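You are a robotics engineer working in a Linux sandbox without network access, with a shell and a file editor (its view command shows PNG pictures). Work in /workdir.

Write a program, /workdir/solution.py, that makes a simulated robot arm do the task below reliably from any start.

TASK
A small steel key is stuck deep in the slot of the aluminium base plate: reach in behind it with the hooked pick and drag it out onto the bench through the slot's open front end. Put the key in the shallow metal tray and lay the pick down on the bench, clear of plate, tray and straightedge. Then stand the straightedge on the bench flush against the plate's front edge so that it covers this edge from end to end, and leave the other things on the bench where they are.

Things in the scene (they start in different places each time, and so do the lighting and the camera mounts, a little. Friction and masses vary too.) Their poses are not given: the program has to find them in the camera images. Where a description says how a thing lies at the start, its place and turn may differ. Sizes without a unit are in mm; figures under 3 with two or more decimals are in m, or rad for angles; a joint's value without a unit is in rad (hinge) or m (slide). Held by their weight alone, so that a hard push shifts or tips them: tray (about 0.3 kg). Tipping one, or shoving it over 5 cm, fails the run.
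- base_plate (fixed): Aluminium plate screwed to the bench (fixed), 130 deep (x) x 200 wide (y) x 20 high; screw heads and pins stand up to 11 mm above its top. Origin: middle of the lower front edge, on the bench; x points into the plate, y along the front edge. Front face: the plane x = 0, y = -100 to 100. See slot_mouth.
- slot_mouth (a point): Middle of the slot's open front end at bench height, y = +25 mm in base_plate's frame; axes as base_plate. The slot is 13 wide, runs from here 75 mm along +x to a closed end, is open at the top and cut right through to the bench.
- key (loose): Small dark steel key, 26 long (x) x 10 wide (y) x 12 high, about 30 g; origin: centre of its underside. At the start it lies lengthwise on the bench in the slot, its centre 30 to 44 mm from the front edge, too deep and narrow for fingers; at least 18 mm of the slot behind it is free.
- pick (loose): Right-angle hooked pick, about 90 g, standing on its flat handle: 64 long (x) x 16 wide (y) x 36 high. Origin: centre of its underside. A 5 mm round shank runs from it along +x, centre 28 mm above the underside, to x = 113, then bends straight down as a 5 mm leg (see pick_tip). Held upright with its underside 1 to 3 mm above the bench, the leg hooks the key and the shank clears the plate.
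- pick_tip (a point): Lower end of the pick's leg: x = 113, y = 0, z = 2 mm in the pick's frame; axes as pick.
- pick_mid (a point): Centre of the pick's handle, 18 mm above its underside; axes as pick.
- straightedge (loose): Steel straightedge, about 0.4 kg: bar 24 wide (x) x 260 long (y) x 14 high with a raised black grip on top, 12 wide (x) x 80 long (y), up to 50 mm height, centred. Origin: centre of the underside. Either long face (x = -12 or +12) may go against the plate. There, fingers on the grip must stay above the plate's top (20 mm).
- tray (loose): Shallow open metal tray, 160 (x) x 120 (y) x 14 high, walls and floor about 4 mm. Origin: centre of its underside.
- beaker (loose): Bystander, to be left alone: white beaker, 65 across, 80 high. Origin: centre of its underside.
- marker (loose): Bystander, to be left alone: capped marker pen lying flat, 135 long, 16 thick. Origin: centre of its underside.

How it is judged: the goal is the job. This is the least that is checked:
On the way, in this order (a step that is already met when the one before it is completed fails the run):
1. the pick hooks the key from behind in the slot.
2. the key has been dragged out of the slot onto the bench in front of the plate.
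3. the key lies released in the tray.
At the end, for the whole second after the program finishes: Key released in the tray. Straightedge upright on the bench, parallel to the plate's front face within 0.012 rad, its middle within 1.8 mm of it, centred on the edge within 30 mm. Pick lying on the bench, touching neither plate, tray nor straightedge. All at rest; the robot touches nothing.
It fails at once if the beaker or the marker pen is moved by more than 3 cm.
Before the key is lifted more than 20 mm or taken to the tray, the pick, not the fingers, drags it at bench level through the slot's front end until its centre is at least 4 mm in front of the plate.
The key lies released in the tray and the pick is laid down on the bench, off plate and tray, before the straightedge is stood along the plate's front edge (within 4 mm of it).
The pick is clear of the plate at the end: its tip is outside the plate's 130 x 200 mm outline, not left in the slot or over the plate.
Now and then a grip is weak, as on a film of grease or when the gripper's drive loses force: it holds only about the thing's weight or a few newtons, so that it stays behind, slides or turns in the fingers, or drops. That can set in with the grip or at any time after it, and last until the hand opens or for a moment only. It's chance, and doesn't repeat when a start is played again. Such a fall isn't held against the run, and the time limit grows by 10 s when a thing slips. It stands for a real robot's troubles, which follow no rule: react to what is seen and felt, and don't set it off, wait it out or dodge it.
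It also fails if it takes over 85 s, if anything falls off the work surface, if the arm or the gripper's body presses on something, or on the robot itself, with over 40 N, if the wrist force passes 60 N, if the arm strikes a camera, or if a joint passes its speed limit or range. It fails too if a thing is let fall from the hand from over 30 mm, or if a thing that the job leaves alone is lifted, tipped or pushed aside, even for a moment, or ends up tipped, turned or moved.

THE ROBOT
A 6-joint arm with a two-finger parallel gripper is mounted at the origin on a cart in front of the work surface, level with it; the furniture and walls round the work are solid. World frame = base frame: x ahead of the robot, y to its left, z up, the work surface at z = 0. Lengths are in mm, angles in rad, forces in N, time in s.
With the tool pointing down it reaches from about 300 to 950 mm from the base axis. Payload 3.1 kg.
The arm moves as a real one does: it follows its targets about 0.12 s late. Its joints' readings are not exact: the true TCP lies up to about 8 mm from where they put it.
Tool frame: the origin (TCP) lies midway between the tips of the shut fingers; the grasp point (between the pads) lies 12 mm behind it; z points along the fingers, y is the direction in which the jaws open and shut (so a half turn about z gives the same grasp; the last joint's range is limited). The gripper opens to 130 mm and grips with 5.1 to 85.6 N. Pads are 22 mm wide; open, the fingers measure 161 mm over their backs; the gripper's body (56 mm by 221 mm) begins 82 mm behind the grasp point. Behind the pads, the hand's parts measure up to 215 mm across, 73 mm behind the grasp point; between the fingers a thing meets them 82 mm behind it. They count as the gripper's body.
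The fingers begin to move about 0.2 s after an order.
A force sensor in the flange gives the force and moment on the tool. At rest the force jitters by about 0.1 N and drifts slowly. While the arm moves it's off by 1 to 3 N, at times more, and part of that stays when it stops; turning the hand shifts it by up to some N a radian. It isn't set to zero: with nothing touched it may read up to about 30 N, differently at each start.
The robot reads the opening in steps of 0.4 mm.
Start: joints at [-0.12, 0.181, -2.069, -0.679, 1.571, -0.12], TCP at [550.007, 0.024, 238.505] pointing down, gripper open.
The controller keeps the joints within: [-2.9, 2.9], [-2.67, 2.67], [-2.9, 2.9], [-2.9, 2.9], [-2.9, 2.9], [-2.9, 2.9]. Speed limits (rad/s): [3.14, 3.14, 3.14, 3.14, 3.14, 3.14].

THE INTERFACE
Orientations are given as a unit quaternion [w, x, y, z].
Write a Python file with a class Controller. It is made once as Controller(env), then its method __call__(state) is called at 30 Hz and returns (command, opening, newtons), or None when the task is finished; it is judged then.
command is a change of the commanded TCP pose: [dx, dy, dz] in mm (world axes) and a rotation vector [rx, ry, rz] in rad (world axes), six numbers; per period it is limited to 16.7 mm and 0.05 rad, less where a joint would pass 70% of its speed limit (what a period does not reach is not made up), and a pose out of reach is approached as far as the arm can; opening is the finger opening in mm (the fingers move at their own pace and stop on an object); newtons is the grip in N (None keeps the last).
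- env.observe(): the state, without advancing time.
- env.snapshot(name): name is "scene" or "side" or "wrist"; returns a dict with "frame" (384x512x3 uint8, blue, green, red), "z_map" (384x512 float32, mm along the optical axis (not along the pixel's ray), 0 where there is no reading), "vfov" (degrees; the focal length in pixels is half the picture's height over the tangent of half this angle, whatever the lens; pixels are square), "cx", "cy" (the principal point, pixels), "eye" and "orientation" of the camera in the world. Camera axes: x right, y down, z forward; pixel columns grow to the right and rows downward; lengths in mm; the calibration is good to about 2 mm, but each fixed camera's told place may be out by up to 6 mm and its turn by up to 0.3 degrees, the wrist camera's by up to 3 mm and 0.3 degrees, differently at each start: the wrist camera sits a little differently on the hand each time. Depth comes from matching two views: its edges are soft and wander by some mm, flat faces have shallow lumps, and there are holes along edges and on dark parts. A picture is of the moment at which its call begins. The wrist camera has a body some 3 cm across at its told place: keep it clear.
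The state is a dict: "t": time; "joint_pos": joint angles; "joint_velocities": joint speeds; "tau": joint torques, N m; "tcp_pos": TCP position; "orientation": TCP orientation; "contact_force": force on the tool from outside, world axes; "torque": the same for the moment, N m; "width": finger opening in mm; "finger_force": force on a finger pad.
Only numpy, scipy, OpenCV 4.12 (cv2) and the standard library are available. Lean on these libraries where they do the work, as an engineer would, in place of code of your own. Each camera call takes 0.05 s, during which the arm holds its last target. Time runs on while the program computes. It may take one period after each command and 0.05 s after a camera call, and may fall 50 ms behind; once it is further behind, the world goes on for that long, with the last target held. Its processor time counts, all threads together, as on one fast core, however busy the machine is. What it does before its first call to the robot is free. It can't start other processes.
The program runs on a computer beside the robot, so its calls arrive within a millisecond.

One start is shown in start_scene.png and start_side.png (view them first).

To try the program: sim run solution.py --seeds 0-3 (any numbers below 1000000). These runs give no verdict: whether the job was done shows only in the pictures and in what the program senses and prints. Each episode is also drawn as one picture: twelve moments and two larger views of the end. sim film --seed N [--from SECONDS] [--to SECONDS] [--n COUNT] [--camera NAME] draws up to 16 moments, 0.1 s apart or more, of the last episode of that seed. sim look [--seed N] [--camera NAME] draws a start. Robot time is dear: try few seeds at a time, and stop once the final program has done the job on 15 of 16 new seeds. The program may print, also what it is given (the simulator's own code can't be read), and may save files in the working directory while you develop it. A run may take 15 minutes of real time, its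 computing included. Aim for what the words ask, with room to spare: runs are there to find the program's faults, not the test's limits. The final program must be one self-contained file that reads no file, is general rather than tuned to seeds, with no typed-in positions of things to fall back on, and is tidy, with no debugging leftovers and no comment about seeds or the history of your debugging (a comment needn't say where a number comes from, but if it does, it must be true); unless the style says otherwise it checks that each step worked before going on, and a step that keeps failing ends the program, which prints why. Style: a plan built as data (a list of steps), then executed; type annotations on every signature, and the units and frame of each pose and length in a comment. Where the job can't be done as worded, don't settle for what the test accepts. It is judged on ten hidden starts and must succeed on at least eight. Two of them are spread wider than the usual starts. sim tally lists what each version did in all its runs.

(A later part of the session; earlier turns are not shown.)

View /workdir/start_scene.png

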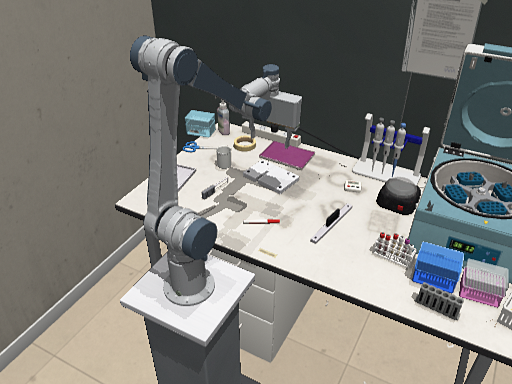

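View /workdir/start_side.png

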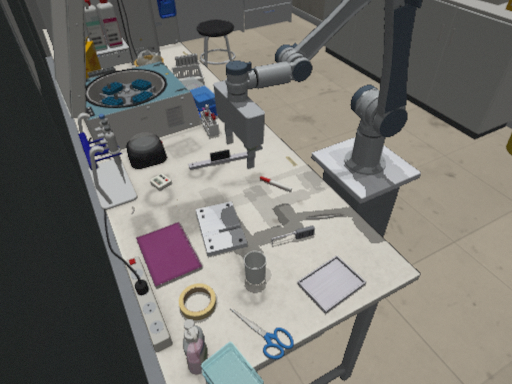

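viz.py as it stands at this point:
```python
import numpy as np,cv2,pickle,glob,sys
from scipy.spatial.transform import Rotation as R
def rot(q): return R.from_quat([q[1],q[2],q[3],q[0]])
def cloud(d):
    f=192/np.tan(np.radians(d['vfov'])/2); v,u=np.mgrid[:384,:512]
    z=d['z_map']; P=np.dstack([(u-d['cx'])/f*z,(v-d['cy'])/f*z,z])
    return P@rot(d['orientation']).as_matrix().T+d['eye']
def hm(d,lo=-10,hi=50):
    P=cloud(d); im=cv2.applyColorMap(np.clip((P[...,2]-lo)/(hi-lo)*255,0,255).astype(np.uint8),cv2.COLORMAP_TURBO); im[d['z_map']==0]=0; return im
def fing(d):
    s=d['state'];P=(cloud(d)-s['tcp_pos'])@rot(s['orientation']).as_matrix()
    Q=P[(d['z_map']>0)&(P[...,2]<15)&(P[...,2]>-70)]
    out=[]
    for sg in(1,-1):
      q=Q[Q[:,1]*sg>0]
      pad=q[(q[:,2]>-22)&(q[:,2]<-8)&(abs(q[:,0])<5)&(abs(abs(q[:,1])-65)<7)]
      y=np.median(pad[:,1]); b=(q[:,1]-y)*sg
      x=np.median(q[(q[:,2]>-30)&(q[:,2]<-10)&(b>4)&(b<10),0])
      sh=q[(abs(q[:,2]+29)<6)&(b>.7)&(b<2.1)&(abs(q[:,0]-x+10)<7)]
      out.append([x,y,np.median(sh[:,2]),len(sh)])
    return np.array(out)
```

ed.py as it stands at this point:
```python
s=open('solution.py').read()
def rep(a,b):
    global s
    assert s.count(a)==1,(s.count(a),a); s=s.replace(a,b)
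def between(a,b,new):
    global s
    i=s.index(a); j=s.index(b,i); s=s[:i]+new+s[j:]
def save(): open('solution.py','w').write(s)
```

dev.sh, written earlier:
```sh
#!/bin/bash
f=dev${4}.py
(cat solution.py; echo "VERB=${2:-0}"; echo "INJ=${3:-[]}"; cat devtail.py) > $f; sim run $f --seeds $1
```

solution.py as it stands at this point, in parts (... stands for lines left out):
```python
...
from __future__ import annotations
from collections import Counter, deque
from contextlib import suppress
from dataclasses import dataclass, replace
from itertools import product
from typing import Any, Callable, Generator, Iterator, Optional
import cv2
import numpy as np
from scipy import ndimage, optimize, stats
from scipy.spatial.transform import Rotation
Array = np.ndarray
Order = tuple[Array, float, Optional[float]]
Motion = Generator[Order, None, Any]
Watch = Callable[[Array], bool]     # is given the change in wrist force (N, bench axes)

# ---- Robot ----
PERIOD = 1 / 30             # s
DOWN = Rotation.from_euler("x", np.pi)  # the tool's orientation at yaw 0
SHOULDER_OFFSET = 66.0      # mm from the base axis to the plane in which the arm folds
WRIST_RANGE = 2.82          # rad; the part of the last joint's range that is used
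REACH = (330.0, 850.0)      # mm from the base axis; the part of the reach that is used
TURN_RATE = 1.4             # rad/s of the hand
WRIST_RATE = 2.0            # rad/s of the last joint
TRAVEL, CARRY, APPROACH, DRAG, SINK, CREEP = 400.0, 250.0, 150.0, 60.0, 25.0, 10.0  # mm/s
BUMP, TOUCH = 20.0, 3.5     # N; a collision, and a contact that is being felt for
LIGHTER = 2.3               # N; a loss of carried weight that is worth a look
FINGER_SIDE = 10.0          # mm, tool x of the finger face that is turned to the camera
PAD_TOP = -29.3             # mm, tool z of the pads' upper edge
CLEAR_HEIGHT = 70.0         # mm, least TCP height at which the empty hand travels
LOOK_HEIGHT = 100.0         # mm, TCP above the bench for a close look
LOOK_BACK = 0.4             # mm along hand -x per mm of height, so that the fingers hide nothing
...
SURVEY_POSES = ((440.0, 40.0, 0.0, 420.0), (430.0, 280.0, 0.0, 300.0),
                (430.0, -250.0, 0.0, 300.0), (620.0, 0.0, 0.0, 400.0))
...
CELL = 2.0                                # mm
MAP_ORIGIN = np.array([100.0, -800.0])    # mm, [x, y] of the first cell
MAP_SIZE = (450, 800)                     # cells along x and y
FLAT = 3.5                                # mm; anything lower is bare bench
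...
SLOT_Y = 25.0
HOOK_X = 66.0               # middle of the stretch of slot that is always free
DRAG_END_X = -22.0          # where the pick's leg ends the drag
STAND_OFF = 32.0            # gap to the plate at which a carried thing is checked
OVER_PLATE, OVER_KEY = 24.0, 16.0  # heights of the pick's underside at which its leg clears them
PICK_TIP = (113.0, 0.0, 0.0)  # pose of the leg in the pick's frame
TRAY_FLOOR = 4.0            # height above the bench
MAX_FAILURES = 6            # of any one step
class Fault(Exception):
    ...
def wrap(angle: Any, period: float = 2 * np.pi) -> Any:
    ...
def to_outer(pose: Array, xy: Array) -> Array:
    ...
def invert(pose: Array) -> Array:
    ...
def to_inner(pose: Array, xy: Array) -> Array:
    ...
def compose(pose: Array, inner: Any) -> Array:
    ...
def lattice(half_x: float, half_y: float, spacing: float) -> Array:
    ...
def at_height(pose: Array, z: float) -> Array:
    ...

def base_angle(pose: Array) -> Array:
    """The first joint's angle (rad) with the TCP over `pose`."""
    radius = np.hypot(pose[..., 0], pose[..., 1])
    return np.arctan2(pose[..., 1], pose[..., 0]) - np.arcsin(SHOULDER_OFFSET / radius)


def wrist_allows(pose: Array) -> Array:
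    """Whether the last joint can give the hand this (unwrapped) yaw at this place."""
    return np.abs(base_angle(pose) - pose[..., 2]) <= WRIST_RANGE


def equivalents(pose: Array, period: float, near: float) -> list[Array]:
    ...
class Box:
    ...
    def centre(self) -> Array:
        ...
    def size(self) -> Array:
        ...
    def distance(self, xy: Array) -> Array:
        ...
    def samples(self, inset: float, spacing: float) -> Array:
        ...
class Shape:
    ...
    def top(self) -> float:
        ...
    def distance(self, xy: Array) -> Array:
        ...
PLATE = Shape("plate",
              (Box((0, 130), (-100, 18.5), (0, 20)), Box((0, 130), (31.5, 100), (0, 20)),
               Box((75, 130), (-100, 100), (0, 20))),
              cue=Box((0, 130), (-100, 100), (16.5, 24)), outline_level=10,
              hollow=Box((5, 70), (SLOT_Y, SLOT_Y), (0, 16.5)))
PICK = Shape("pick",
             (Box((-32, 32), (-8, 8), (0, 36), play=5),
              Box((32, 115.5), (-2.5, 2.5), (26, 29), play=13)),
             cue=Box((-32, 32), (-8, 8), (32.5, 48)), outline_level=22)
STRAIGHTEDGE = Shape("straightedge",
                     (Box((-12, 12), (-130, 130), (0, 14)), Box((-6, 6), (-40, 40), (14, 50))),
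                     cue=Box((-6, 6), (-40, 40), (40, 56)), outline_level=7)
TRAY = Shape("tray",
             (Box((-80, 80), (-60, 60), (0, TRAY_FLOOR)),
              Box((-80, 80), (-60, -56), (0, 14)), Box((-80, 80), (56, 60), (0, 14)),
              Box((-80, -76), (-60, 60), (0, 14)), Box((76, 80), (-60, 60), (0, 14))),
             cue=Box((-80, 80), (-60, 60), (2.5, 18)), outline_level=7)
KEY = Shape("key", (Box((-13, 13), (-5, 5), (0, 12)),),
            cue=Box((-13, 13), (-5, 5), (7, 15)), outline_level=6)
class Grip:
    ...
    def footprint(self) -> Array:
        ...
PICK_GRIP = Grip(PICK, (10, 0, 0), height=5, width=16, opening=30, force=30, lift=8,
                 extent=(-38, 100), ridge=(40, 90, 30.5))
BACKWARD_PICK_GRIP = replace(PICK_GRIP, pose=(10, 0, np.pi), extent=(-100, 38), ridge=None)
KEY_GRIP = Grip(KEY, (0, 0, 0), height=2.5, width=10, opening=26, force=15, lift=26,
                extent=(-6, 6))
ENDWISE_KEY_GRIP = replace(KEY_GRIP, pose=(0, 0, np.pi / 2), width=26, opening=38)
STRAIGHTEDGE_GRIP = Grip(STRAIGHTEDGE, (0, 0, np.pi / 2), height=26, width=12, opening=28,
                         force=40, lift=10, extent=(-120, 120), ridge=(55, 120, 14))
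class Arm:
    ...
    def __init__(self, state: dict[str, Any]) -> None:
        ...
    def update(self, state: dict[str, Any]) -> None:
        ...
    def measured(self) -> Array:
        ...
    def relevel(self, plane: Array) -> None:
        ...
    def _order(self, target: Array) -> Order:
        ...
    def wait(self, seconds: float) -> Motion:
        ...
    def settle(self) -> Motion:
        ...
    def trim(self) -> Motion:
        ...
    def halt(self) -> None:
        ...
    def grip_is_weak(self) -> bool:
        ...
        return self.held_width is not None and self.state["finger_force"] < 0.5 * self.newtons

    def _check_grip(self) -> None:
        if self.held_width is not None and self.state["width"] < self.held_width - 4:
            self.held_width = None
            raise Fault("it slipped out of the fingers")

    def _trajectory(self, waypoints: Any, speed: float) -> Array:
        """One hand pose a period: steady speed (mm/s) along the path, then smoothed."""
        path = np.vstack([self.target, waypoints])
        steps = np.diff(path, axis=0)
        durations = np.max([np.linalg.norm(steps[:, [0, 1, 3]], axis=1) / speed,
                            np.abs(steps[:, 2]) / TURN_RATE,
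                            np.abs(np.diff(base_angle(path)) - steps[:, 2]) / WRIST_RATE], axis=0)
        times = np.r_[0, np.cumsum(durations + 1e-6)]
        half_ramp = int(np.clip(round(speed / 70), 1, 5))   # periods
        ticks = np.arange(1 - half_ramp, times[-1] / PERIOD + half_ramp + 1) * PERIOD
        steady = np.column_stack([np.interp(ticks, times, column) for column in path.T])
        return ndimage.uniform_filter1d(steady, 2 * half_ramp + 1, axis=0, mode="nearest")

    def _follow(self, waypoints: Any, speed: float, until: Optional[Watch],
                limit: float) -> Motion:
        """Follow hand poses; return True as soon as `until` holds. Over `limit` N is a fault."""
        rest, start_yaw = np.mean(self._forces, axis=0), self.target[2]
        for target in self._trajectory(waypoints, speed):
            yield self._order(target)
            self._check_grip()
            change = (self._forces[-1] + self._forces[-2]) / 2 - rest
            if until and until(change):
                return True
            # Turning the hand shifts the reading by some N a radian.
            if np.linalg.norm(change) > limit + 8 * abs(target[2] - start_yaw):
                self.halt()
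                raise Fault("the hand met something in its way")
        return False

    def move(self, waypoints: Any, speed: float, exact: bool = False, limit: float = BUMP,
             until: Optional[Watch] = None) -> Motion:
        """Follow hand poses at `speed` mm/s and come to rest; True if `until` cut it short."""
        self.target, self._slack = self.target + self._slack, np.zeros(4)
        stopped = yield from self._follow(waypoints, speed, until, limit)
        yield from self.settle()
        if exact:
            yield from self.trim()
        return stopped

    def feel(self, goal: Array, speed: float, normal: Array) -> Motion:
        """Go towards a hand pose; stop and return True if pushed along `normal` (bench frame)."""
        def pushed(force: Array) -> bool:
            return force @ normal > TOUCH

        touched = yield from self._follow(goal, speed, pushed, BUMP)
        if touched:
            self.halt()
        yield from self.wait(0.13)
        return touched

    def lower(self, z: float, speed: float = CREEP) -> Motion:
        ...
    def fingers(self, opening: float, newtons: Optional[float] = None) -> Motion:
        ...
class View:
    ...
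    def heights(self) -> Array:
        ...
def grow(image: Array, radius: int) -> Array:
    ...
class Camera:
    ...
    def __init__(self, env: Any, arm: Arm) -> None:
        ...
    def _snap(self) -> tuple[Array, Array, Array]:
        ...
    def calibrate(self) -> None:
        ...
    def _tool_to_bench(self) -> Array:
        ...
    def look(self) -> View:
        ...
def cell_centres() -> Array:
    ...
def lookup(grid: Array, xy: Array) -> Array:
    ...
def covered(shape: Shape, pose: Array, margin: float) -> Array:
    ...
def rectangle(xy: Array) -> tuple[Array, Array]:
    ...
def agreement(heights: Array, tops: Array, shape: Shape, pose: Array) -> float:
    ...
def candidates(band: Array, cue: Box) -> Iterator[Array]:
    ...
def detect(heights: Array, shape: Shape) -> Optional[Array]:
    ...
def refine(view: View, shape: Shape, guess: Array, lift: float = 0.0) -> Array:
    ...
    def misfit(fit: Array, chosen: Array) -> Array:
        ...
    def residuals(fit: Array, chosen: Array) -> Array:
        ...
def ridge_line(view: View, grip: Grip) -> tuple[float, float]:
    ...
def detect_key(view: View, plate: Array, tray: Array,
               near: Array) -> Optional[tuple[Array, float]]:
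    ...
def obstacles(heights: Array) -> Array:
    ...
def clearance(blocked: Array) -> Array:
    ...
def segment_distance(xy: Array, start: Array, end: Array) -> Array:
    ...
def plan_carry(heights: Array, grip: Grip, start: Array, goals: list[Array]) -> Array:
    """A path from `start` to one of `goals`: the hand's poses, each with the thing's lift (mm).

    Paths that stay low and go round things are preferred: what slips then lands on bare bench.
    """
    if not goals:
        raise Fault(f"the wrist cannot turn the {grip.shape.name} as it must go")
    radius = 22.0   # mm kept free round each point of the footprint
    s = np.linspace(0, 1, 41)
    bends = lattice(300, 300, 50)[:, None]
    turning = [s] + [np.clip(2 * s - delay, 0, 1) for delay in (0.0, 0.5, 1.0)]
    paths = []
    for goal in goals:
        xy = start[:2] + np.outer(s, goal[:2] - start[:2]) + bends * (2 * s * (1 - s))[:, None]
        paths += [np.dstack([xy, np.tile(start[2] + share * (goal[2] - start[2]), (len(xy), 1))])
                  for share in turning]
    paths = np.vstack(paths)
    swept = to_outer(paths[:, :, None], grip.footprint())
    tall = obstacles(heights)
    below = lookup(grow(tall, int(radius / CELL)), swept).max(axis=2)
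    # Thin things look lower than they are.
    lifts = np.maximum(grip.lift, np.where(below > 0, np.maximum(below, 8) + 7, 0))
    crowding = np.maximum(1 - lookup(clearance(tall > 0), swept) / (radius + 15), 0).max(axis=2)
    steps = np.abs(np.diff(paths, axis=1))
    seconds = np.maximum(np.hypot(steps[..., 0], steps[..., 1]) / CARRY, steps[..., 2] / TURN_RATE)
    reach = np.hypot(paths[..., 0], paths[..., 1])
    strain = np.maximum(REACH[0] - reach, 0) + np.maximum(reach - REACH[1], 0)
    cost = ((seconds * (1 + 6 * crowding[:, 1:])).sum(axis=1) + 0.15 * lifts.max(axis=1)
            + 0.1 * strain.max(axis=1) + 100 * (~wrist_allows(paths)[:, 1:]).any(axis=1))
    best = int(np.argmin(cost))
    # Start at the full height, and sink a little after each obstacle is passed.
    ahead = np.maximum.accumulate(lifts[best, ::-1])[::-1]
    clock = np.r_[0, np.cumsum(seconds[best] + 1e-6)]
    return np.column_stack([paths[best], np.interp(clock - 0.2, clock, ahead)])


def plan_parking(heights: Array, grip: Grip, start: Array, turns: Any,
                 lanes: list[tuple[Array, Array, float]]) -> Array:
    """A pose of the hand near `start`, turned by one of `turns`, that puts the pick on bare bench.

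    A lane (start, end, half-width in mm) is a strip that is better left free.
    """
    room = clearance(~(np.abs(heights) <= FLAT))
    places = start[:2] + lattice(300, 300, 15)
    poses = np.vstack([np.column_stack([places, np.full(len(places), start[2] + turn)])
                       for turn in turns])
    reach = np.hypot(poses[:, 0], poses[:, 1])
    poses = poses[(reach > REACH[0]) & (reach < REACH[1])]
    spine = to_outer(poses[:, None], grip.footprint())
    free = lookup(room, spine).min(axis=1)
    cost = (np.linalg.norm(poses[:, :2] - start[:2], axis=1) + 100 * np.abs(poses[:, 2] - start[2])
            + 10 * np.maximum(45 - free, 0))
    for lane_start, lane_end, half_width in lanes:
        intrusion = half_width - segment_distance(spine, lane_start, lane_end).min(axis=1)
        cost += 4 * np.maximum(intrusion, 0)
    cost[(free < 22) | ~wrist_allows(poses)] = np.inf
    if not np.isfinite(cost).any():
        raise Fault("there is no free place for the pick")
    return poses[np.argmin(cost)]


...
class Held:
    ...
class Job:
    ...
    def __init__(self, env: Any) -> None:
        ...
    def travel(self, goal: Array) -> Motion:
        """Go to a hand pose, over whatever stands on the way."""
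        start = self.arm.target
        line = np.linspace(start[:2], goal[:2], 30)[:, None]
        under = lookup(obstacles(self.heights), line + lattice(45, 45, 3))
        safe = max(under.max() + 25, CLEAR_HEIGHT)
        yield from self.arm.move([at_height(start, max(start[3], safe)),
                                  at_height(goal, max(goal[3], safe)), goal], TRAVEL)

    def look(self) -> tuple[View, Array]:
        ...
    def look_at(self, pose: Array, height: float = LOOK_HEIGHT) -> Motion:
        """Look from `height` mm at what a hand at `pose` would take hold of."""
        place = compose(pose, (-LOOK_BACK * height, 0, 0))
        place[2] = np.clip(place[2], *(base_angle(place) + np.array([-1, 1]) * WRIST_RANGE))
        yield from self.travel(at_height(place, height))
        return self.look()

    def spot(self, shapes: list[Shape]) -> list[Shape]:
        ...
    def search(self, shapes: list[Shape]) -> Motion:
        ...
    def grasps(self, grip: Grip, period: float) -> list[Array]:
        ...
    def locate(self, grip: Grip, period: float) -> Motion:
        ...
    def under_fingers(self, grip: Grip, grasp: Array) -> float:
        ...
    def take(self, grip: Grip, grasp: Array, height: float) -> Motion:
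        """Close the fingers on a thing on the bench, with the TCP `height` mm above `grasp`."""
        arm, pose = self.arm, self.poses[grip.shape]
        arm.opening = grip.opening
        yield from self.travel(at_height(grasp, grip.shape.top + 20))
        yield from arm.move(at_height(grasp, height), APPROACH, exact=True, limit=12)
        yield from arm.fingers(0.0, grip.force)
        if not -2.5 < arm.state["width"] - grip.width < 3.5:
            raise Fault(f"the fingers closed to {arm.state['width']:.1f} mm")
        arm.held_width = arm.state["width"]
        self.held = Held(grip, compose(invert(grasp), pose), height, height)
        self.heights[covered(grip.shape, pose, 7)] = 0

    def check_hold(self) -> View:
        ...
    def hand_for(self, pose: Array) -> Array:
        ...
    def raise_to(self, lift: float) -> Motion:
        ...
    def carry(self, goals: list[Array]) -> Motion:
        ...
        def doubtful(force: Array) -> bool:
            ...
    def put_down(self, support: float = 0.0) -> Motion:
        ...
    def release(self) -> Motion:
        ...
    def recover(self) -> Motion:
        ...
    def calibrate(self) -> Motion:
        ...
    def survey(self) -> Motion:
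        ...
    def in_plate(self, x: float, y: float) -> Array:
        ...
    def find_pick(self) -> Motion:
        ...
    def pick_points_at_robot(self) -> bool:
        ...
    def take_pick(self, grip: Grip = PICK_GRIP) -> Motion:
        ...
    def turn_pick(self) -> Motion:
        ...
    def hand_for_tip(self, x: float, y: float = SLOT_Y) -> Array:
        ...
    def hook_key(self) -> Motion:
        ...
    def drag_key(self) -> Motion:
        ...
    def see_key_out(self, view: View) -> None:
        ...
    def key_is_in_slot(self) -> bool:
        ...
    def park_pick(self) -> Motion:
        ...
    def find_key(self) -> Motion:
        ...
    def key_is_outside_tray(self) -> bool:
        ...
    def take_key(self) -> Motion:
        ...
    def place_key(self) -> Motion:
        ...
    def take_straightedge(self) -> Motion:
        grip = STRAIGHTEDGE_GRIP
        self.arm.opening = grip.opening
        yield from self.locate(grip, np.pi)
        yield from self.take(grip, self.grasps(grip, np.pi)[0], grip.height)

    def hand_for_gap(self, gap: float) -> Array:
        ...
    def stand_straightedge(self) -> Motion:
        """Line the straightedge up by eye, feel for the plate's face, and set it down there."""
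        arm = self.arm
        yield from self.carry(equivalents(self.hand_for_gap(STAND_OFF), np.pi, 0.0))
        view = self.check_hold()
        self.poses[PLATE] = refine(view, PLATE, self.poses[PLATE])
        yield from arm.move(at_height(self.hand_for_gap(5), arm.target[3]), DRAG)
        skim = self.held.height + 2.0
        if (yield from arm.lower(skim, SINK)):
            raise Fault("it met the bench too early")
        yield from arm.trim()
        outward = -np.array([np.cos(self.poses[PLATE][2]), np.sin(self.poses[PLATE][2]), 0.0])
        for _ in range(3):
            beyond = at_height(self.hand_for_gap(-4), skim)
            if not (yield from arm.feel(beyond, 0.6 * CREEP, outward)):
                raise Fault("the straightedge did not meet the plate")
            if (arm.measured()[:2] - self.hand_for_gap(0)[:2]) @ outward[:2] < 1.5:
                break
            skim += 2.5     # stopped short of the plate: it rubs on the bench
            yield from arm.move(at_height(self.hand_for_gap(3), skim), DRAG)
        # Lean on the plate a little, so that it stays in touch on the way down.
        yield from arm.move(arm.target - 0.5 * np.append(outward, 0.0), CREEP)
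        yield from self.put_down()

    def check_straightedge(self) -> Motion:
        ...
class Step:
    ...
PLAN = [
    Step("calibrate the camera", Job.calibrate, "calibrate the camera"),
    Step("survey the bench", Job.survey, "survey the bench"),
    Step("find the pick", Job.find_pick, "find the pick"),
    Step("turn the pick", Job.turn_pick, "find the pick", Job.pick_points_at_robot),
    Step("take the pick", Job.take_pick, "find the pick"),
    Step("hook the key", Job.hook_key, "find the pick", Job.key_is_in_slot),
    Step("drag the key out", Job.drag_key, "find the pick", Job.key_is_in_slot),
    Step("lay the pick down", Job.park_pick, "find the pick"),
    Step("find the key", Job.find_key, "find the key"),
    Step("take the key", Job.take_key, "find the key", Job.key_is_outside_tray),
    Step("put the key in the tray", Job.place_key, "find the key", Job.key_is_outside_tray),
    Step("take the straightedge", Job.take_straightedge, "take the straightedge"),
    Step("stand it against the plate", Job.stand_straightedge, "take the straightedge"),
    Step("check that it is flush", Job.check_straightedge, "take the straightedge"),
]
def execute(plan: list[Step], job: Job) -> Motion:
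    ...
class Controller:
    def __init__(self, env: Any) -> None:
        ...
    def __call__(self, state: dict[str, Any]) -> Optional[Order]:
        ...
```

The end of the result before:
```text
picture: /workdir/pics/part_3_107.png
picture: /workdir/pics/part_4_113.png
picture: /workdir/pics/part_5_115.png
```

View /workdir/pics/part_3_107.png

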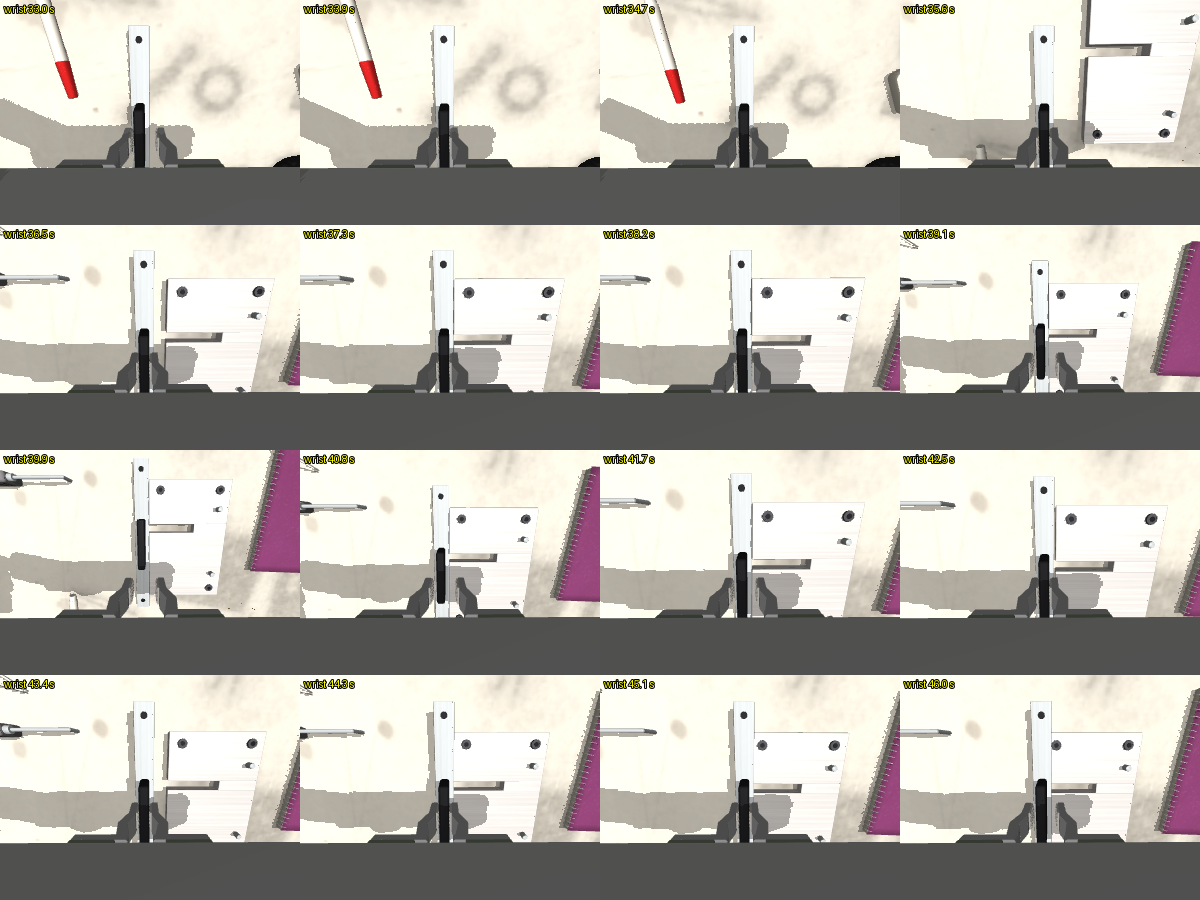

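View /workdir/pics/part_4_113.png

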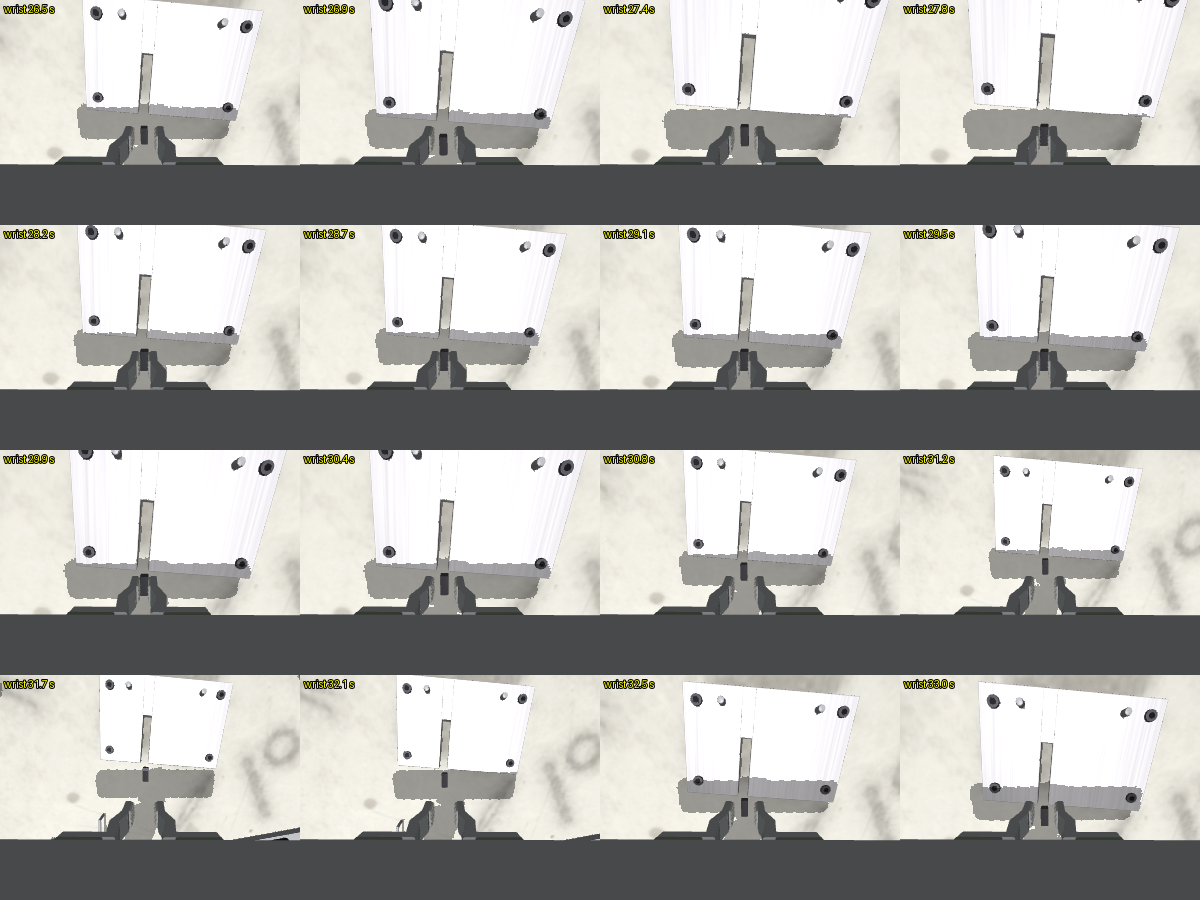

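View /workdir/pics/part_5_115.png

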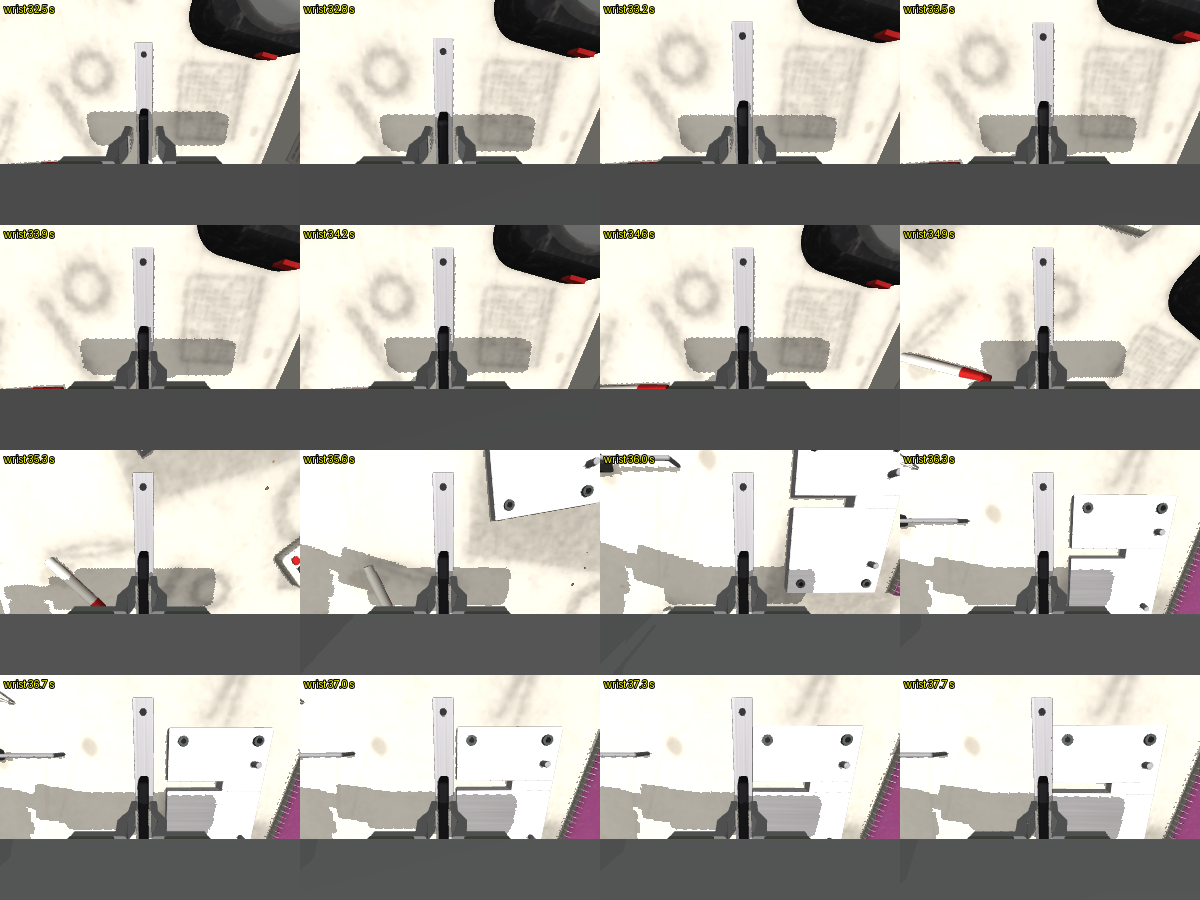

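```bash
cd /workdir; cat >> devtail.py <<'E'
_rc=Job.recover
def _recover(self):
    n=f'runs/{_tm.time():.2f}f.pkl'; print(n); _pk.dump((_REC,_LOG),open(n,'wb'))
    yield from _rc(self)
Job.recover=_recover
E
./dev.sh 115 1 | grep -v feel
```

```text
seed 115: stopped at 37.83 s: the force at the wrist passed 60 N (37.83 s, 0.18 s of it while the program computed)
  peaks (forces smoothed over 0.04 s; joint_speed as a share of its limit): {'wrist_N': 63.47, 'joint_speed': 0.58}
  printed:
    0.0 > calibrate the camera
    0.0 > survey the bench
    1.2 > find the pick
    2.9     pick [356.912 215.444   5.286] moved -1.5 -0.4 0.0026
    2.9     key None
    2.9 > take the pick
    5.4 > hook the key
    5.4     carry [362.3 207.   -1.   15. ] [433.2 173.3  -0.4   8. ] [454.1  39.6   0.1   8. ]
    5.9     ridge lift 14.6 sunk -0.4 slope 0.010 ff 30 w 15.7
    5.9     pick [355.356 217.444   5.286] moved -1.7 0.4 -0.0038
    7.8     ridge lift 24.9 sunk -0.4 slope 0.000 ff 30 w 15.7
    7.8     pick [442.141  39.097   6.391] moved 0.0 -0.0 0.0023
    8.9     ridge lift 25.8 sunk 0.3 slope 0.008 ff 30 w 15.7
    8.9     pick [542.005  47.224   6.387] moved -0.0 -0.0 -0.0016
    8.9     plate [588.012  40.016   6.409] moved -1.8 -1.8 0.0193
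    9.9     ridge lift 24.0 sunk -0.4 slope 0.001 ff 30 w 15.7
    9.9     pick [537.774  58.174   6.411] moved -0.4 -0.1 0.0016
    9.9     plate [587.839  40.091   6.407] moved -0.2 0.1 -0.0023
    11.9     ridge lift 2.0 sunk 0.7 slope 0.012 ff 30 w 15.7
    11.9     pick [539.148  59.655   6.408] moved -0.0 0.0 0.0001
    11.9 > drag the key out
    13.7     ridge lift 2.7 sunk -1.3 slope -0.007 ff 30 w 15.7
    13.7     pick [451.78   47.748   6.404] moved -0.0 0.2 -0.0030
    14.8     ridge lift 16.4 sunk 0.3 slope -0.001 ff 30 w 15.7
    14.8     pick [448.376  73.578   6.41 ] moved -0.1 -0.1 0.0008
    14.8     key (array([-36.23,  21.39,  -6.17]), 0.0)
    14.8 > lay the pick down
    14.8     carry [459.8  74.2   0.1  19. ] [417.3  99.2   0.1   8. ] [324.8  74.2   0.1   8. ]
    15.2     ridge lift 19.6 sunk 0.1 slope -0.000 ff 30 w 15.7
    15.2     pick [448.535  72.617   6.412] moved 0.4 -0.2 0.0036
    16.4     ridge lift 8.5 sunk 0.1 slope -0.007 ff 30 w 15.7
    16.4     pick [327.684  74.611   6.409] moved -0.1 0.2 -0.0018
    18.9     pick [327.72   74.84    6.414] moved 1.3 -0.4 0.0039
    18.9 > find the key
    20.0     key (array([-35.26,  21.59,  -6.19]), 0.0)
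    20.0 > take the key
    22.2 > put the key in the tray
    22.2     carry [550.2  57.2   0.2  26. ] [507.8 207.1   0.2  26. ] [515.3 457.1   0.2  26. ]
    28.8     key (array([12.6 ,  1.97,  0.16]), 4.0)
    28.8 > take the straightedge
    31.6     straightedge [ 540.959 -360.456    1.744] moved -0.8 -1.5 0.0027
    33.7 > stand it against the plate
    33.7     carry [ 541.  -360.5    0.2   15. ] [ 517.6 -112.9    1.7   10. ] [544.2  34.7   1.7  10. ]
    34.4     ridge lift 17.3 sunk -0.9 slope 0.003 ff 40 w 11.8
    34.4     straightedge [ 554.605 -357.411    1.748] moved -0.0 -0.2 0.0032
    36.7     ridge lift 12.0 sunk -0.2 slope 0.008 ff 40 w 11.8
    36.7     straightedge [557.88   37.316   3.27 ] moved -0.1 -0.3 0.0001
    36.7     plate [588.612  39.566   6.405] moved 0.7 -0.6 -0.0014
    37.2 s: 'stand it against the plate' failed: the hand met something in its way
    runs/1799222894.73f.pkl
seed 115 drawn, picture: /workdir/pics/film_57_115.png
1 run
```

```bash
cd /workdir; python3 - <<'E'
from viz import *
import glob
np.set_printoptions(suppress=True,linewidth=200)
rec,log=pickle.load(open('runs/1799222894.73f.pkl','rb'))
for l in [l for l in log if 15.6<l['t']<20.1][::4]:
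    print('%.2f'%l['t'],l['target'].round(1),l['tcp_pos'].round(1),np.hypot(*l['tcp_pos'][:2]).round(),l['joint_pos'].round(3),l['contact_force'].round(1))
# smallest radius reached and rest errors in all the runs
for f in sorted(glob.glob('runs/*.pkl')):
    rec,log=pickle.load(open(f,'rb')); P=np.array([l['tcp_pos'] for l in log]); T=np.array([l['target'] for l in log]); V=np.array([abs(l['joint_velocities']).max() for l in log])
    r=np.hypot(P[:,0],P[:,1]); i=r.argmin(); still=np.r_[[False]*6,np.abs(T[6:]-T[:-6])[:,:3].max(1)<1e-6]&(V<.02)
    print(f,r[i].round(),P[i,2].round(),np.hypot(T[:,0],T[:,1]).min().round(),log[i]['joint_pos'][1:4].round(2),np.quantile(np.linalg.norm((P-T)[:,:2] if 0 else (P[:,:2]-T[:,:2])[still],axis=1),[.5,.9,1]).round(1))
E
```

```text
15.63 [423.3  96.5   0.1  18.4] [443.6  85.7  20. ] 452.0 [ 0.043  0.653 -2.566 -1.644  1.573 -0.081] [0.  7.3 0.2]
15.77 [394.4  95.7   0.1  13.5] [418.8  96.1  15.6] 430.0 [ 0.067  0.683 -2.634 -1.741  1.579 -0.062] [-0.4  8.3 -1.4]
15.90 [363.3  88.    0.1  12. ] [389.7  94.5  10.8] 401.0 [ 0.068  0.739 -2.722 -1.885  1.579 -0.061] [ 0.2  7.8 -0.8]
16.03 [337.3  79.1   0.1  12. ] [360.1  86.9   9.2] 370.0 [ 0.053  0.824 -2.825 -2.074  1.579 -0.077] [-1.9  7.  -0.4]
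16.17 [325.5  74.5   0.1  12. ] [344.   77.9   9.2] 353.0 [ 0.034  0.884 -2.883 -2.188  1.572 -0.092] [-1.6  2.  -0.5]
16.30 [324.8  74.2   0.1  12. ] [340.6  76.5  10.4] 349.0 [ 0.028  0.885 -2.894 -2.197  1.574 -0.098] [-0.8  7.  -0.5]
16.48 [324.8  74.2   0.1  10.3] [339.   75.9  10.6] 347.0 [ 0.028  0.885 -2.897 -2.197  1.573 -0.1  ] [-0.9  7.1 -0.7]
16.62 [324.8  74.2   0.1   7.2] [338.8  76.2  10. ] 347.0 [ 0.028  0.892 -2.898 -2.205  1.574 -0.1  ] [-1.4  7.  -0.2]
16.75 [324.8  74.2   0.1   6.1] [338.3  76.3   7. ] 347.0 [ 0.028  0.91  -2.899 -2.222  1.574 -0.1  ] [-1.4  6.6 -0.6]
16.88 [324.8  74.2   0.1   5.9] [338.1  76.3   6. ] 347.0 [ 0.028  0.916 -2.9   -2.228  1.574 -0.1  ] [-0.7  7.  -0.4]
17.02 [324.8  74.2   0.1   4.7] [338.2  76.3   5.6] 347.0 [ 0.028  0.919 -2.9   -2.231  1.574 -0.1  ] [-1.2  6.7 -0.4]
17.15 [324.8  74.2   0.1   3.4] [338.2  76.3   4.4] 347.0 [ 0.028  0.927 -2.9   -2.239  1.575 -0.1  ] [-1.1  6.9 -0.7]
17.28 [324.8  74.2   0.1   2.1] [338.2  76.3   3. ] 347.0 [ 0.028  0.935 -2.9   -2.247  1.575 -0.1  ] [-0.9  6.9 -0.3]
17.42 [324.8  74.2   0.1   1.6] [338.3  76.3   2. ] 347.0 [ 0.028  0.943 -2.9   -2.255  1.575 -0.1  ] [-3.   6.6  4.4]
17.55 [324.8  74.2   0.1   1.6] [338.3  76.3   2. ] 347.0 [ 0.028  0.945 -2.901 -2.258  1.574 -0.1  ] [-3.4  5.6  6.9]
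17.68 [324.8  74.2   0.1   1.6] [338.3  76.3   2. ] 347.0 [ 0.028  0.945 -2.901 -2.259  1.574 -0.1  ] [-3.6  5.9  6.7]
17.82 [324.8  74.2   0.1   1.6] [338.2  76.4   1.8] 347.0 [ 0.028  0.945 -2.901 -2.258  1.575 -0.1  ] [-1.6  6.7  0.1]
17.95 [324.8  74.2   0.1   1.6] [338.1  76.4   1.7] 347.0 [ 0.028  0.945 -2.901 -2.258  1.575 -0.1  ] [-0.8  6.7  0.2]
18.08 [324.8  74.2   0.1   4.3] [338.1  76.4   1.7] 347.0 [ 0.028  0.945 -2.901 -2.258  1.575 -0.1  ] [-0.3  6.7  1.1]
18.22 [324.8  74.2   0.1  21. ] [336.6  76.1   6.4] 345.0 [ 0.027  0.905 -2.899 -2.211  1.575 -0.1  ] [-1.3  6.6 -1.4]
18.35 [324.8  74.2   0.1  49.2] [336.6  76.   25.3] 345.0 [ 0.027  0.766 -2.887 -2.057  1.575 -0.1  ] [-0.9  6.8 -1.1]
18.48 [324.8  74.2   0.1  66.6] [337.6  76.2  51.4] 346.0 [ 0.028  0.581 -2.861 -1.852  1.574 -0.1  ] [-0.5  6.5 -0.1]
18.62 [324.8  74.2   0.1  70. ] [334.4  77.8  65.8] 343.0 [ 0.03   0.476 -2.847 -1.731  1.578 -0.1  ] [-0.7  7.3  1.6]
18.75 [324.8  74.2   0.1  70. ] [334.7  77.3  68.6] 344.0 [ 0.03   0.454 -2.841 -1.701  1.576 -0.1  ] [-1.4  7.2 -0.2]
18.88 [324.8  74.2   0.1  70. ] [336.1  77.   69. ] 345.0 [ 0.029  0.452 -2.837 -1.697  1.576 -0.1  ] [-1.5  6.8 -0. ]
19.07 [336.6  72.5   0.1  72.6] [339.2  76.4  69.5] 348.0 [ 0.027  0.447 -2.828 -1.683  1.576 -0.102] [-2.5  6.8  0. ]
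19.20 [367.4  68.    0.2  77.5] [355.1  74.9  71.7] 363.0 [ 0.02   0.423 -2.779 -1.609  1.579 -0.119] [-3.1  6.2 -0.8]
19.33 [416.   61.1   0.2  85.1] [389.3  70.1  76.7] 396.0 [ 0.006  0.397 -2.678 -1.483  1.578 -0.152] [-3.3  6.3 -0.9]
19.47 [465.2  54.1   0.2  92.9] [438.4  63.2  84.9] 443.0 [-0.01   0.393 -2.539 -1.343  1.578 -0.196] [-2.3  7.2 -0.5]
19.60 [497.1  49.5   0.2  97.9] [484.1  56.   93.5] 487.0 [-0.024  0.406 -2.413 -1.234  1.577 -0.233] [0.6 7.5 0.8]
19.73 [510.1  47.6   0.2 100. ] [512.3  49.6  98.3] 515.0 [-0.032  0.422 -2.333 -1.17   1.572 -0.256] [-0.1  6.9  0.4]
19.87 [510.3  47.6   0.2 100. ] [522.2  48.3  99.7] 524.0 [-0.034  0.429 -2.304 -1.147  1.572 -0.264] [-0.9  6.2  0.2]
20.05 [511.3  47.8   0.2 100.9] [523.4  48.4  99.2] 526.0 [-0.034  0.431 -2.299 -1.142  1.572 -0.265] [-1.5  6.7 -0.3]
runs/1799221555.50.pkl 358.0 55.0 361.0 [ 0.53 -2.82 -1.76] [1.6 3.  3.6]
runs/1799221633.92.pkl 417.0 14.0 417.0 [ 0.69 -2.66 -1.76] [1.  2.1 2.6]
runs/1799221634.27.pkl 394.0 14.0 396.0 [ 0.71 -2.73 -1.85] [0.9 1.9 2.4]
runs/1799221636.52.pkl 347.0 62.0 350.0 [ 0.5  -2.85 -1.76] [0.9 1.5 2.4]
runs/1799221643.33.pkl 428.0 19.0 430.0 [ 0.66 -2.63 -1.69] [0.9 2.  2.6]
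runs/1799221784.49.pkl 358.0 96.0 357.0 [ 0.29 -2.76 -1.47] [0.7 1.7 2. ]
runs/1799221787.21.pkl 440.0 96.0 440.0 [ 0.35 -2.54 -1.31] [0.8 1.6 4. ]
runs/1799221798.91.pkl 429.0 1.0 429.0 [ 0.74 -2.63 -1.78] [1.  1.7 2.4]
runs/1799221809.31.pkl 391.0 21.0 393.0 [ 0.68 -2.74 -1.83] [0.9 1.9 2.5]
runs/1799221829.86.pkl 356.0 57.0 358.0 [ 0.53 -2.82 -1.77] [0.9 1.9 3.1]
runs/1799221842.90.pkl 410.0 96.0 409.0 [ 0.33 -2.62 -1.36] [1.  2.  2.8]
runs/1799221845.58.pkl 377.0 40.0 379.0 [ 0.6  -2.77 -1.77] [0.9 2.  2.8]
runs/1799221849.93.pkl 413.0 1.0 413.0 [ 0.75 -2.68 -1.84] [0.8 1.6 3.9]
runs/1799221944.68.pkl 393.0 109.0 396.0 [ 0.25 -2.64 -1.3 ] [1.1 2.2 3.1]
runs/1799221994.50.pkl 442.0 415.0 442.0 [-0.21 -1.89 -0.1 ] [1.2 2.4 3.7]
runs/1799222057.35.pkl 345.0 26.0 343.0 [ 0.79 -2.9  -2.1 ] [1.  4.1 5.1]
runs/1799222233.26.pkl 361.0 57.0 363.0 [ 0.52 -2.81 -1.74] [0.8 1.7 4.1]
runs/1799222292.01.pkl 409.0 97.0 408.0 [ 0.32 -2.62 -1.35] [0.8 1.5 3.4]
runs/1799222368.20.pkl 377.0 42.0 380.0 [ 0.59 -2.77 -1.77] [0.7 2.1 3.2]
runs/1799222432.23.pkl 432.0 296.0 430.0 [-0.15 -2.2  -0.47] [0.9 2.1 3.2]
runs/1799222547.31.pkl 407.0 2.0 407.0 [ 0.76 -2.69 -1.86] [1.  1.9 3.2]
runs/1799222894.73f.pkl 343.0 63.0 333.0 [ 0.49 -2.85 -1.75] [ 1.7 14.  14.9]
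```

```bash
cd /workdir; python3 - <<'E'
from ed import *
rep("REACH = (330.0, 850.0)      # mm from the base axis; the part of the reach that is used\n",
"REACH = (356.0, 880.0)      # mm from the base axis, within which no joint meets its limit\nEASY_REACH = (375.0, 850.0)  # mm; the part of it in which paths and places are chosen\n")
rep('''def wrist_allows(''','''def within_reach(poses: Array) -> Array:
    """The poses (or bare [x, y] points, mm), moved radially into the arm's reach."""
    radius = np.linalg.norm(poses[..., :2], axis=-1, keepdims=True)
    return np.concatenate([poses[..., :2] * np.clip(radius, *REACH) / radius, poses[..., 2:]], -1)


def wrist_allows(''')
rep("return ndimage.uniform_filter1d(steady, 2 * half_ramp + 1, axis=0, mode=\"nearest\")","return ndimage.uniform_filter1d(within_reach(steady), 2 * half_ramp + 1, 0, mode=\"nearest\")")
rep("np.maximum(REACH[0] - reach, 0) + np.maximum(reach - REACH[1], 0)","np.abs(reach - np.clip(reach, *EASY_REACH))")
rep("(reach > REACH[0]) & (reach < REACH[1])","(reach > EASY_REACH[0]) & (reach < EASY_REACH[1])")
rep("line = np.linspace(start[:2], goal[:2], 30)[:, None]","line = within_reach(np.linspace(start[:2], goal[:2], 30))[:, None]")
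rep("place = compose(pose, (-LOOK_BACK * height, 0, 0))","place = within_reach(compose(pose, (-LOOK_BACK * height, 0, 0)))")
rep("""                self.halt()
                raise Fault("the hand met something in its way")""","""                self.halt()
                self.target[[0, 1, 3]] += 3 * change / np.linalg.norm(change)   # mm; give way
                yield from self.wait(0.2)
                raise Fault("the hand met something in its way")""")
rep("""        yield from self.settle()
        if exact:
""","""        yield from self.settle()
        if np.linalg.norm((self.target - self.measured())[[0, 1, 3]]) > LOST:
            # The controller has dropped part of an order: go on from where the arm is.
            goal, self.target = self.target, self.measured()
            self._sent = np.array(self.state["tcp_pos"]), self.rotation
            yield from self._follow(goal, DRAG, None, limit)
            yield from self.settle()
        if exact:
""")
rep("LIGHTER = ","LOST = 5.0                  # mm; more than friction ever leaves the arm short by\nLIGHTER = ")
rep("""        arm.opening = grip.opening
        yield from self.travel(at_height(grasp, grip.shape.top + 20))
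        yield from arm.move(at_height(grasp, height), APPROACH, exact=True, limit=12)
""","""        if np.linalg.norm(within_reach(grasp) - grasp) > 3:
            raise Fault(f"the {grip.shape.name} is out of reach")
        arm.opening = grip.opening
        yield from self.travel(at_height(grasp, max(grip.shape.top, PLATE.top) + 12))
        yield from arm.move(at_height(grasp, height), DRAG, exact=True, limit=8)
""")
rep("self.hand_for_gap(5)","self.hand_for_gap(6)")
rep("# mm; more than friction ever leaves the arm short by","# mm; more than friction in the joints leaves the arm short by")
save()
E
awk 'length>100{print FILENAME":"FNR": "length}' solution.py
cat >> devtail.py <<'E'
_se=Arm.settle
def _settle(self):
    yield from _se(self)
    e=(self.target-self.measured())[[0,1,3]]
    if np.linalg.norm(e)>3.3: print(_t(),'    rest error',e.round(1),self.measured().round())
Arm.settle=_settle
E
for s in 107 113 115; do ./dev.sh $s 0 | grep -v "key None" & sleep 1; done; wait
```

```text
seed 107: ran (44.15 s, 0.23 s of it while the program computed)
  peaks (forces smoothed over 0.04 s; joint_speed as a share of its limit): {'wrist_N': 22.9, 'joint_speed': 0.54}
  printed:
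    0.0 > calibrate the camera
    0.0 > survey the bench
    1.2 > find the pick
    3.3     key (array([44.76, 24.88, -6.29]), 0.0)
    3.3 > take the pick
    6.0 > hook the key
    6.0     carry [471.6 139.4  -2.    8. ] [405.5  48.6  -1.    8. ] [439.5   7.8   0.    8. ]
    13.1 > drag the key out
    15.9     key (array([-35.84,  22.36,  -6.24]), 0.0)
    15.9 > lay the pick down
    15.9     carry [448.4  47.1   0.   19. ] [393.4  87.1   0.4   8. ] [388.4  77.1   0.8   8. ]
    19.9 > find the key
    21.0     key (array([-35.83,  21.92,  -6.18]), 0.0)
    21.0 > take the key
    23.4 > put the key in the tray
    23.4     carry [536.5  22.7   0.1  26. ] [507.8 137.2   0.1  26. ] [529.1 351.6   0.1  26. ]
    29.6     key (array([-1.36, -0.1 , -2.94]), 4.0)
    29.6 > take the straightedge
    34.6 > stand it against the plate
    34.6     carry [ 502.1 -304.2    1.4   10. ] [515.7 -76.9   1.6  10. ] [529.2   0.5   1.6  10. ]
    42.0 > check that it is flush
    straightedge: gap -0.2 mm, skew 0.0013 rad, -0.0 mm off centre
    42.7 s: done
    runs/1799222982.63.pkl
seed 107 drawn, picture: /workdir/pics/film_58_107.png
1 run
seed 115: ran (44.54 s, 0.19 s of it while the program computed)
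  peaks (forces smoothed over 0.04 s; joint_speed as a share of its limit): {'wrist_N': 23.44, 'joint_speed': 0.58}
  printed:
    0.0 > calibrate the camera
    0.0 > survey the bench
    1.2 > find the pick
    2.9 > take the pick
    5.6 > hook the key
    5.6     carry [362.3 207.   -1.   15. ] [433.2 173.3  -0.4   8. ] [454.1  39.6   0.1   8. ]
    12.2 > drag the key out
    15.1     key (array([-35.9 ,  20.72,  -6.13]), 0.0)
    15.1 > lay the pick down
    15.1     carry [458.4  74.4   0.1  19. ] [403.4  99.4   0.5   8. ] [398.4  74.4   0.9   8. ]
    19.1 > find the key
    20.1     key (array([-35.72,  21.28,  -6.14]), 0.0)
    20.1 > take the key
    22.5 > put the key in the tray
    22.5     carry [549.8  56.9   0.3  26. ] [507.6 207.    0.3  26. ] [515.3 457.1   0.3  26. ]
    29.0     key (array([ 1.42, -0.05,  0.2 ]), 4.0)
    29.0 > take the straightedge
    34.3 > stand it against the plate
    34.3     carry [ 540.9 -360.4    0.2   10. ] [ 517.6 -137.8    1.7   10. ] [544.2  34.7   1.7  10. ]
    42.4 > check that it is flush
    straightedge: gap 0.0 mm, skew -0.0014 rad, -0.1 mm off centre
    43.1 s: done
    runs/1799222984.96.pkl
seed 115 drawn, picture: /workdir/pics/film_60_115.png
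1 run
seed 113: ran (49.59 s, 0.11 s of it while the program computed)
  peaks (forces smoothed over 0.04 s; joint_speed as a share of its limit): {'wrist_N': 22.04, 'joint_speed': 0.58}
  printed:
    0.0 > calibrate the camera
    0.0 > survey the bench
    1.2 > find the pick
    2.8 > take the pick
    5.5 > hook the key
    5.5     carry [411.6 185.9  -0.7   8. ] [443.6  93.5  -0.7   8. ] [425.7 -48.9   0.    8. ]
    11.8 > drag the key out
    14.8     key (array([-36.31,  24.4 ,  -3.2 ]), 0.0)
    14.8 > lay the pick down
    14.8     carry [434.8  -8.5   0.   19. ] [404.8  31.5   0.4   8. ] [374.8  21.5   0.8   8. ]
    18.8 > find the key
    20.1     key (array([-35.98,  24.84,  -3.21]), 0.0)
    20.1 > take the key
    22.6 > put the key in the tray
    22.6     carry [523.  -29.6  -0.   26. ] [500.3 162.9  -0.   26. ] [527.6 455.4  -0.   26. ]
    29.3     key (array([ 0.63, -0.15,  3.  ]), 4.0)
    29.3 > take the straightedge
    34.2 > stand it against the plate
    34.2     carry [ 427.3 -294.1   -1.2   16.4] [ 496.6 -124.5   -1.5   10. ] [516.  -54.8  -1.5  10. ]
    34.7 s: 'stand it against the plate' failed: the fingers have lost their force
    runs/1799222981.63f.pkl
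    37.0 > take the straightedge
    40.1 > stand it against the plate
    40.1     carry [ 427.1 -293.7   -1.2   16.4] [ 496.6 -124.3   -1.5   10. ] [516.  -54.8  -1.5  10. ]
    47.5 > check that it is flush
    straightedge: gap -0.2 mm, skew -0.0011 rad, -0.7 mm off centre
    48.1 s: done
    runs/1799222991.93.pkl
seed 113 drawn, picture: /workdir/pics/film_59_113.png
1 run
```

```bash
cd /workdir; python3 - <<'E'
from ed import *
between("        if np.linalg.norm((self.target - self.measured())[[0, 1, 3]]) > LOST:","        if exact:","        yield from self._check_arrival()\n")
rep("    def _trajectory(",'''    def _check_arrival(self) -> Motion:
        """The controller drops what it cannot reach: if it has, go on from where the arm is."""
        for _ in range(15):
            if np.linalg.norm((self.target - self.measured())[[0, 1, 3]]) < LOST:
                return
            yield self._order(self.target)
        self.halt()
        self._sent = np.array(self.state["tcp_pos"]), self.rotation
        raise Fault("the arm did not get there")

    def _trajectory(''')
save()
E
md5sum solution.py; sim run solution.py --seeds 200-207
```

```text
22d4cda61d0af5914d4f21ddcc2ca821  solution.py
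seed 200: ran (43.13 s, 0.16 s of it while the program computed)
  peaks (forces smoothed over 0.04 s; joint_speed as a share of its limit): {'wrist_N': 22.63, 'joint_speed': 0.49}
  printed:
    straightedge: gap -0.3 mm, skew 0.0021 rad, -0.8 mm off centre
    41.7 s: done
seed 201: ran (45.17 s, 0.15 s of it while the program computed)
  peaks (forces smoothed over 0.04 s; joint_speed as a share of its limit): {'wrist_N': 25.54, 'joint_speed': 0.63}
  printed:
    straightedge: gap -0.5 mm, skew -0.0018 rad, -0.0 mm off centre
    43.8 s: done
seed 202: ran (43.94 s, 0.17 s of it while the program computed)
  peaks (forces smoothed over 0.04 s; joint_speed as a share of its limit): {'wrist_N': 21.95, 'joint_speed': 0.57}
  printed:
    straightedge: gap -0.2 mm, skew -0.0028 rad, 0.5 mm off centre
    42.5 s: done
seed 203: ran (47.81 s, 0.24 s of it while the program computed)
  peaks (forces smoothed over 0.04 s; joint_speed as a share of its limit): {'wrist_N': 25.78, 'joint_speed': 0.47}
  printed:
    32.8 s: 'stand it against the plate' failed: the fingers have lost their force
    straightedge: gap -0.2 mm, skew -0.0004 rad, -1.1 mm off centre
    46.4 s: done
seed 204: ran (43.54 s, 0.06 s of it while the program computed)
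  peaks (forces smoothed over 0.04 s; joint_speed as a share of its limit): {'wrist_N': 22.2, 'joint_speed': 0.46}
  printed:
    straightedge: gap -0.3 mm, skew 0.0000 rad, -1.0 mm off centre
    42.1 s: done
seed 205: ran (43.62 s, 0.12 s of it while the program computed)
  peaks (forces smoothed over 0.04 s; joint_speed as a share of its limit): {'wrist_N': 15.97, 'joint_speed': 0.36}
  printed:
    straightedge: gap -0.2 mm, skew 0.0013 rad, -0.4 mm off centre
    42.2 s: done
seed 206: ran (42.83 s, 0.11 s of it while the program computed)
  peaks (forces smoothed over 0.04 s; joint_speed as a share of its limit): {'wrist_N': 20.85, 'joint_speed': 0.4}
  printed:
    straightedge: gap -0.3 mm, skew -0.0015 rad, 0.5 mm off centre
    41.4 s: done
seed 207: ran (44.13 s, 0.05 s of it while the program computed)
  peaks (forces smoothed over 0.04 s; joint_speed as a share of its limit): {'wrist_N': 20.44, 'joint_speed': 0.41}
  printed:
    straightedge: gap -0.2 mm, skew 0.0005 rad, -1.0 mm off centre
    42.8 s: done
seed 200 drawn, picture: /workdir/pics/film_68_200.png
seed 201 drawn, picture: /workdir/pics/film_68_201.png
seed 202 drawn, picture: /workdir/pics/film_68_202.png
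seed 203 drawn, picture: /workdir/pics/film_68_203.png
seed 204 drawn, picture: /workdir/pics/film_68_204.png
seed 205 drawn, picture: /workdir/pics/film_68_205.png
seed 206 drawn, picture: /workdir/pics/film_68_206.png
seed 207 drawn, picture: /workdir/pics/film_68_207.png
8 run
```

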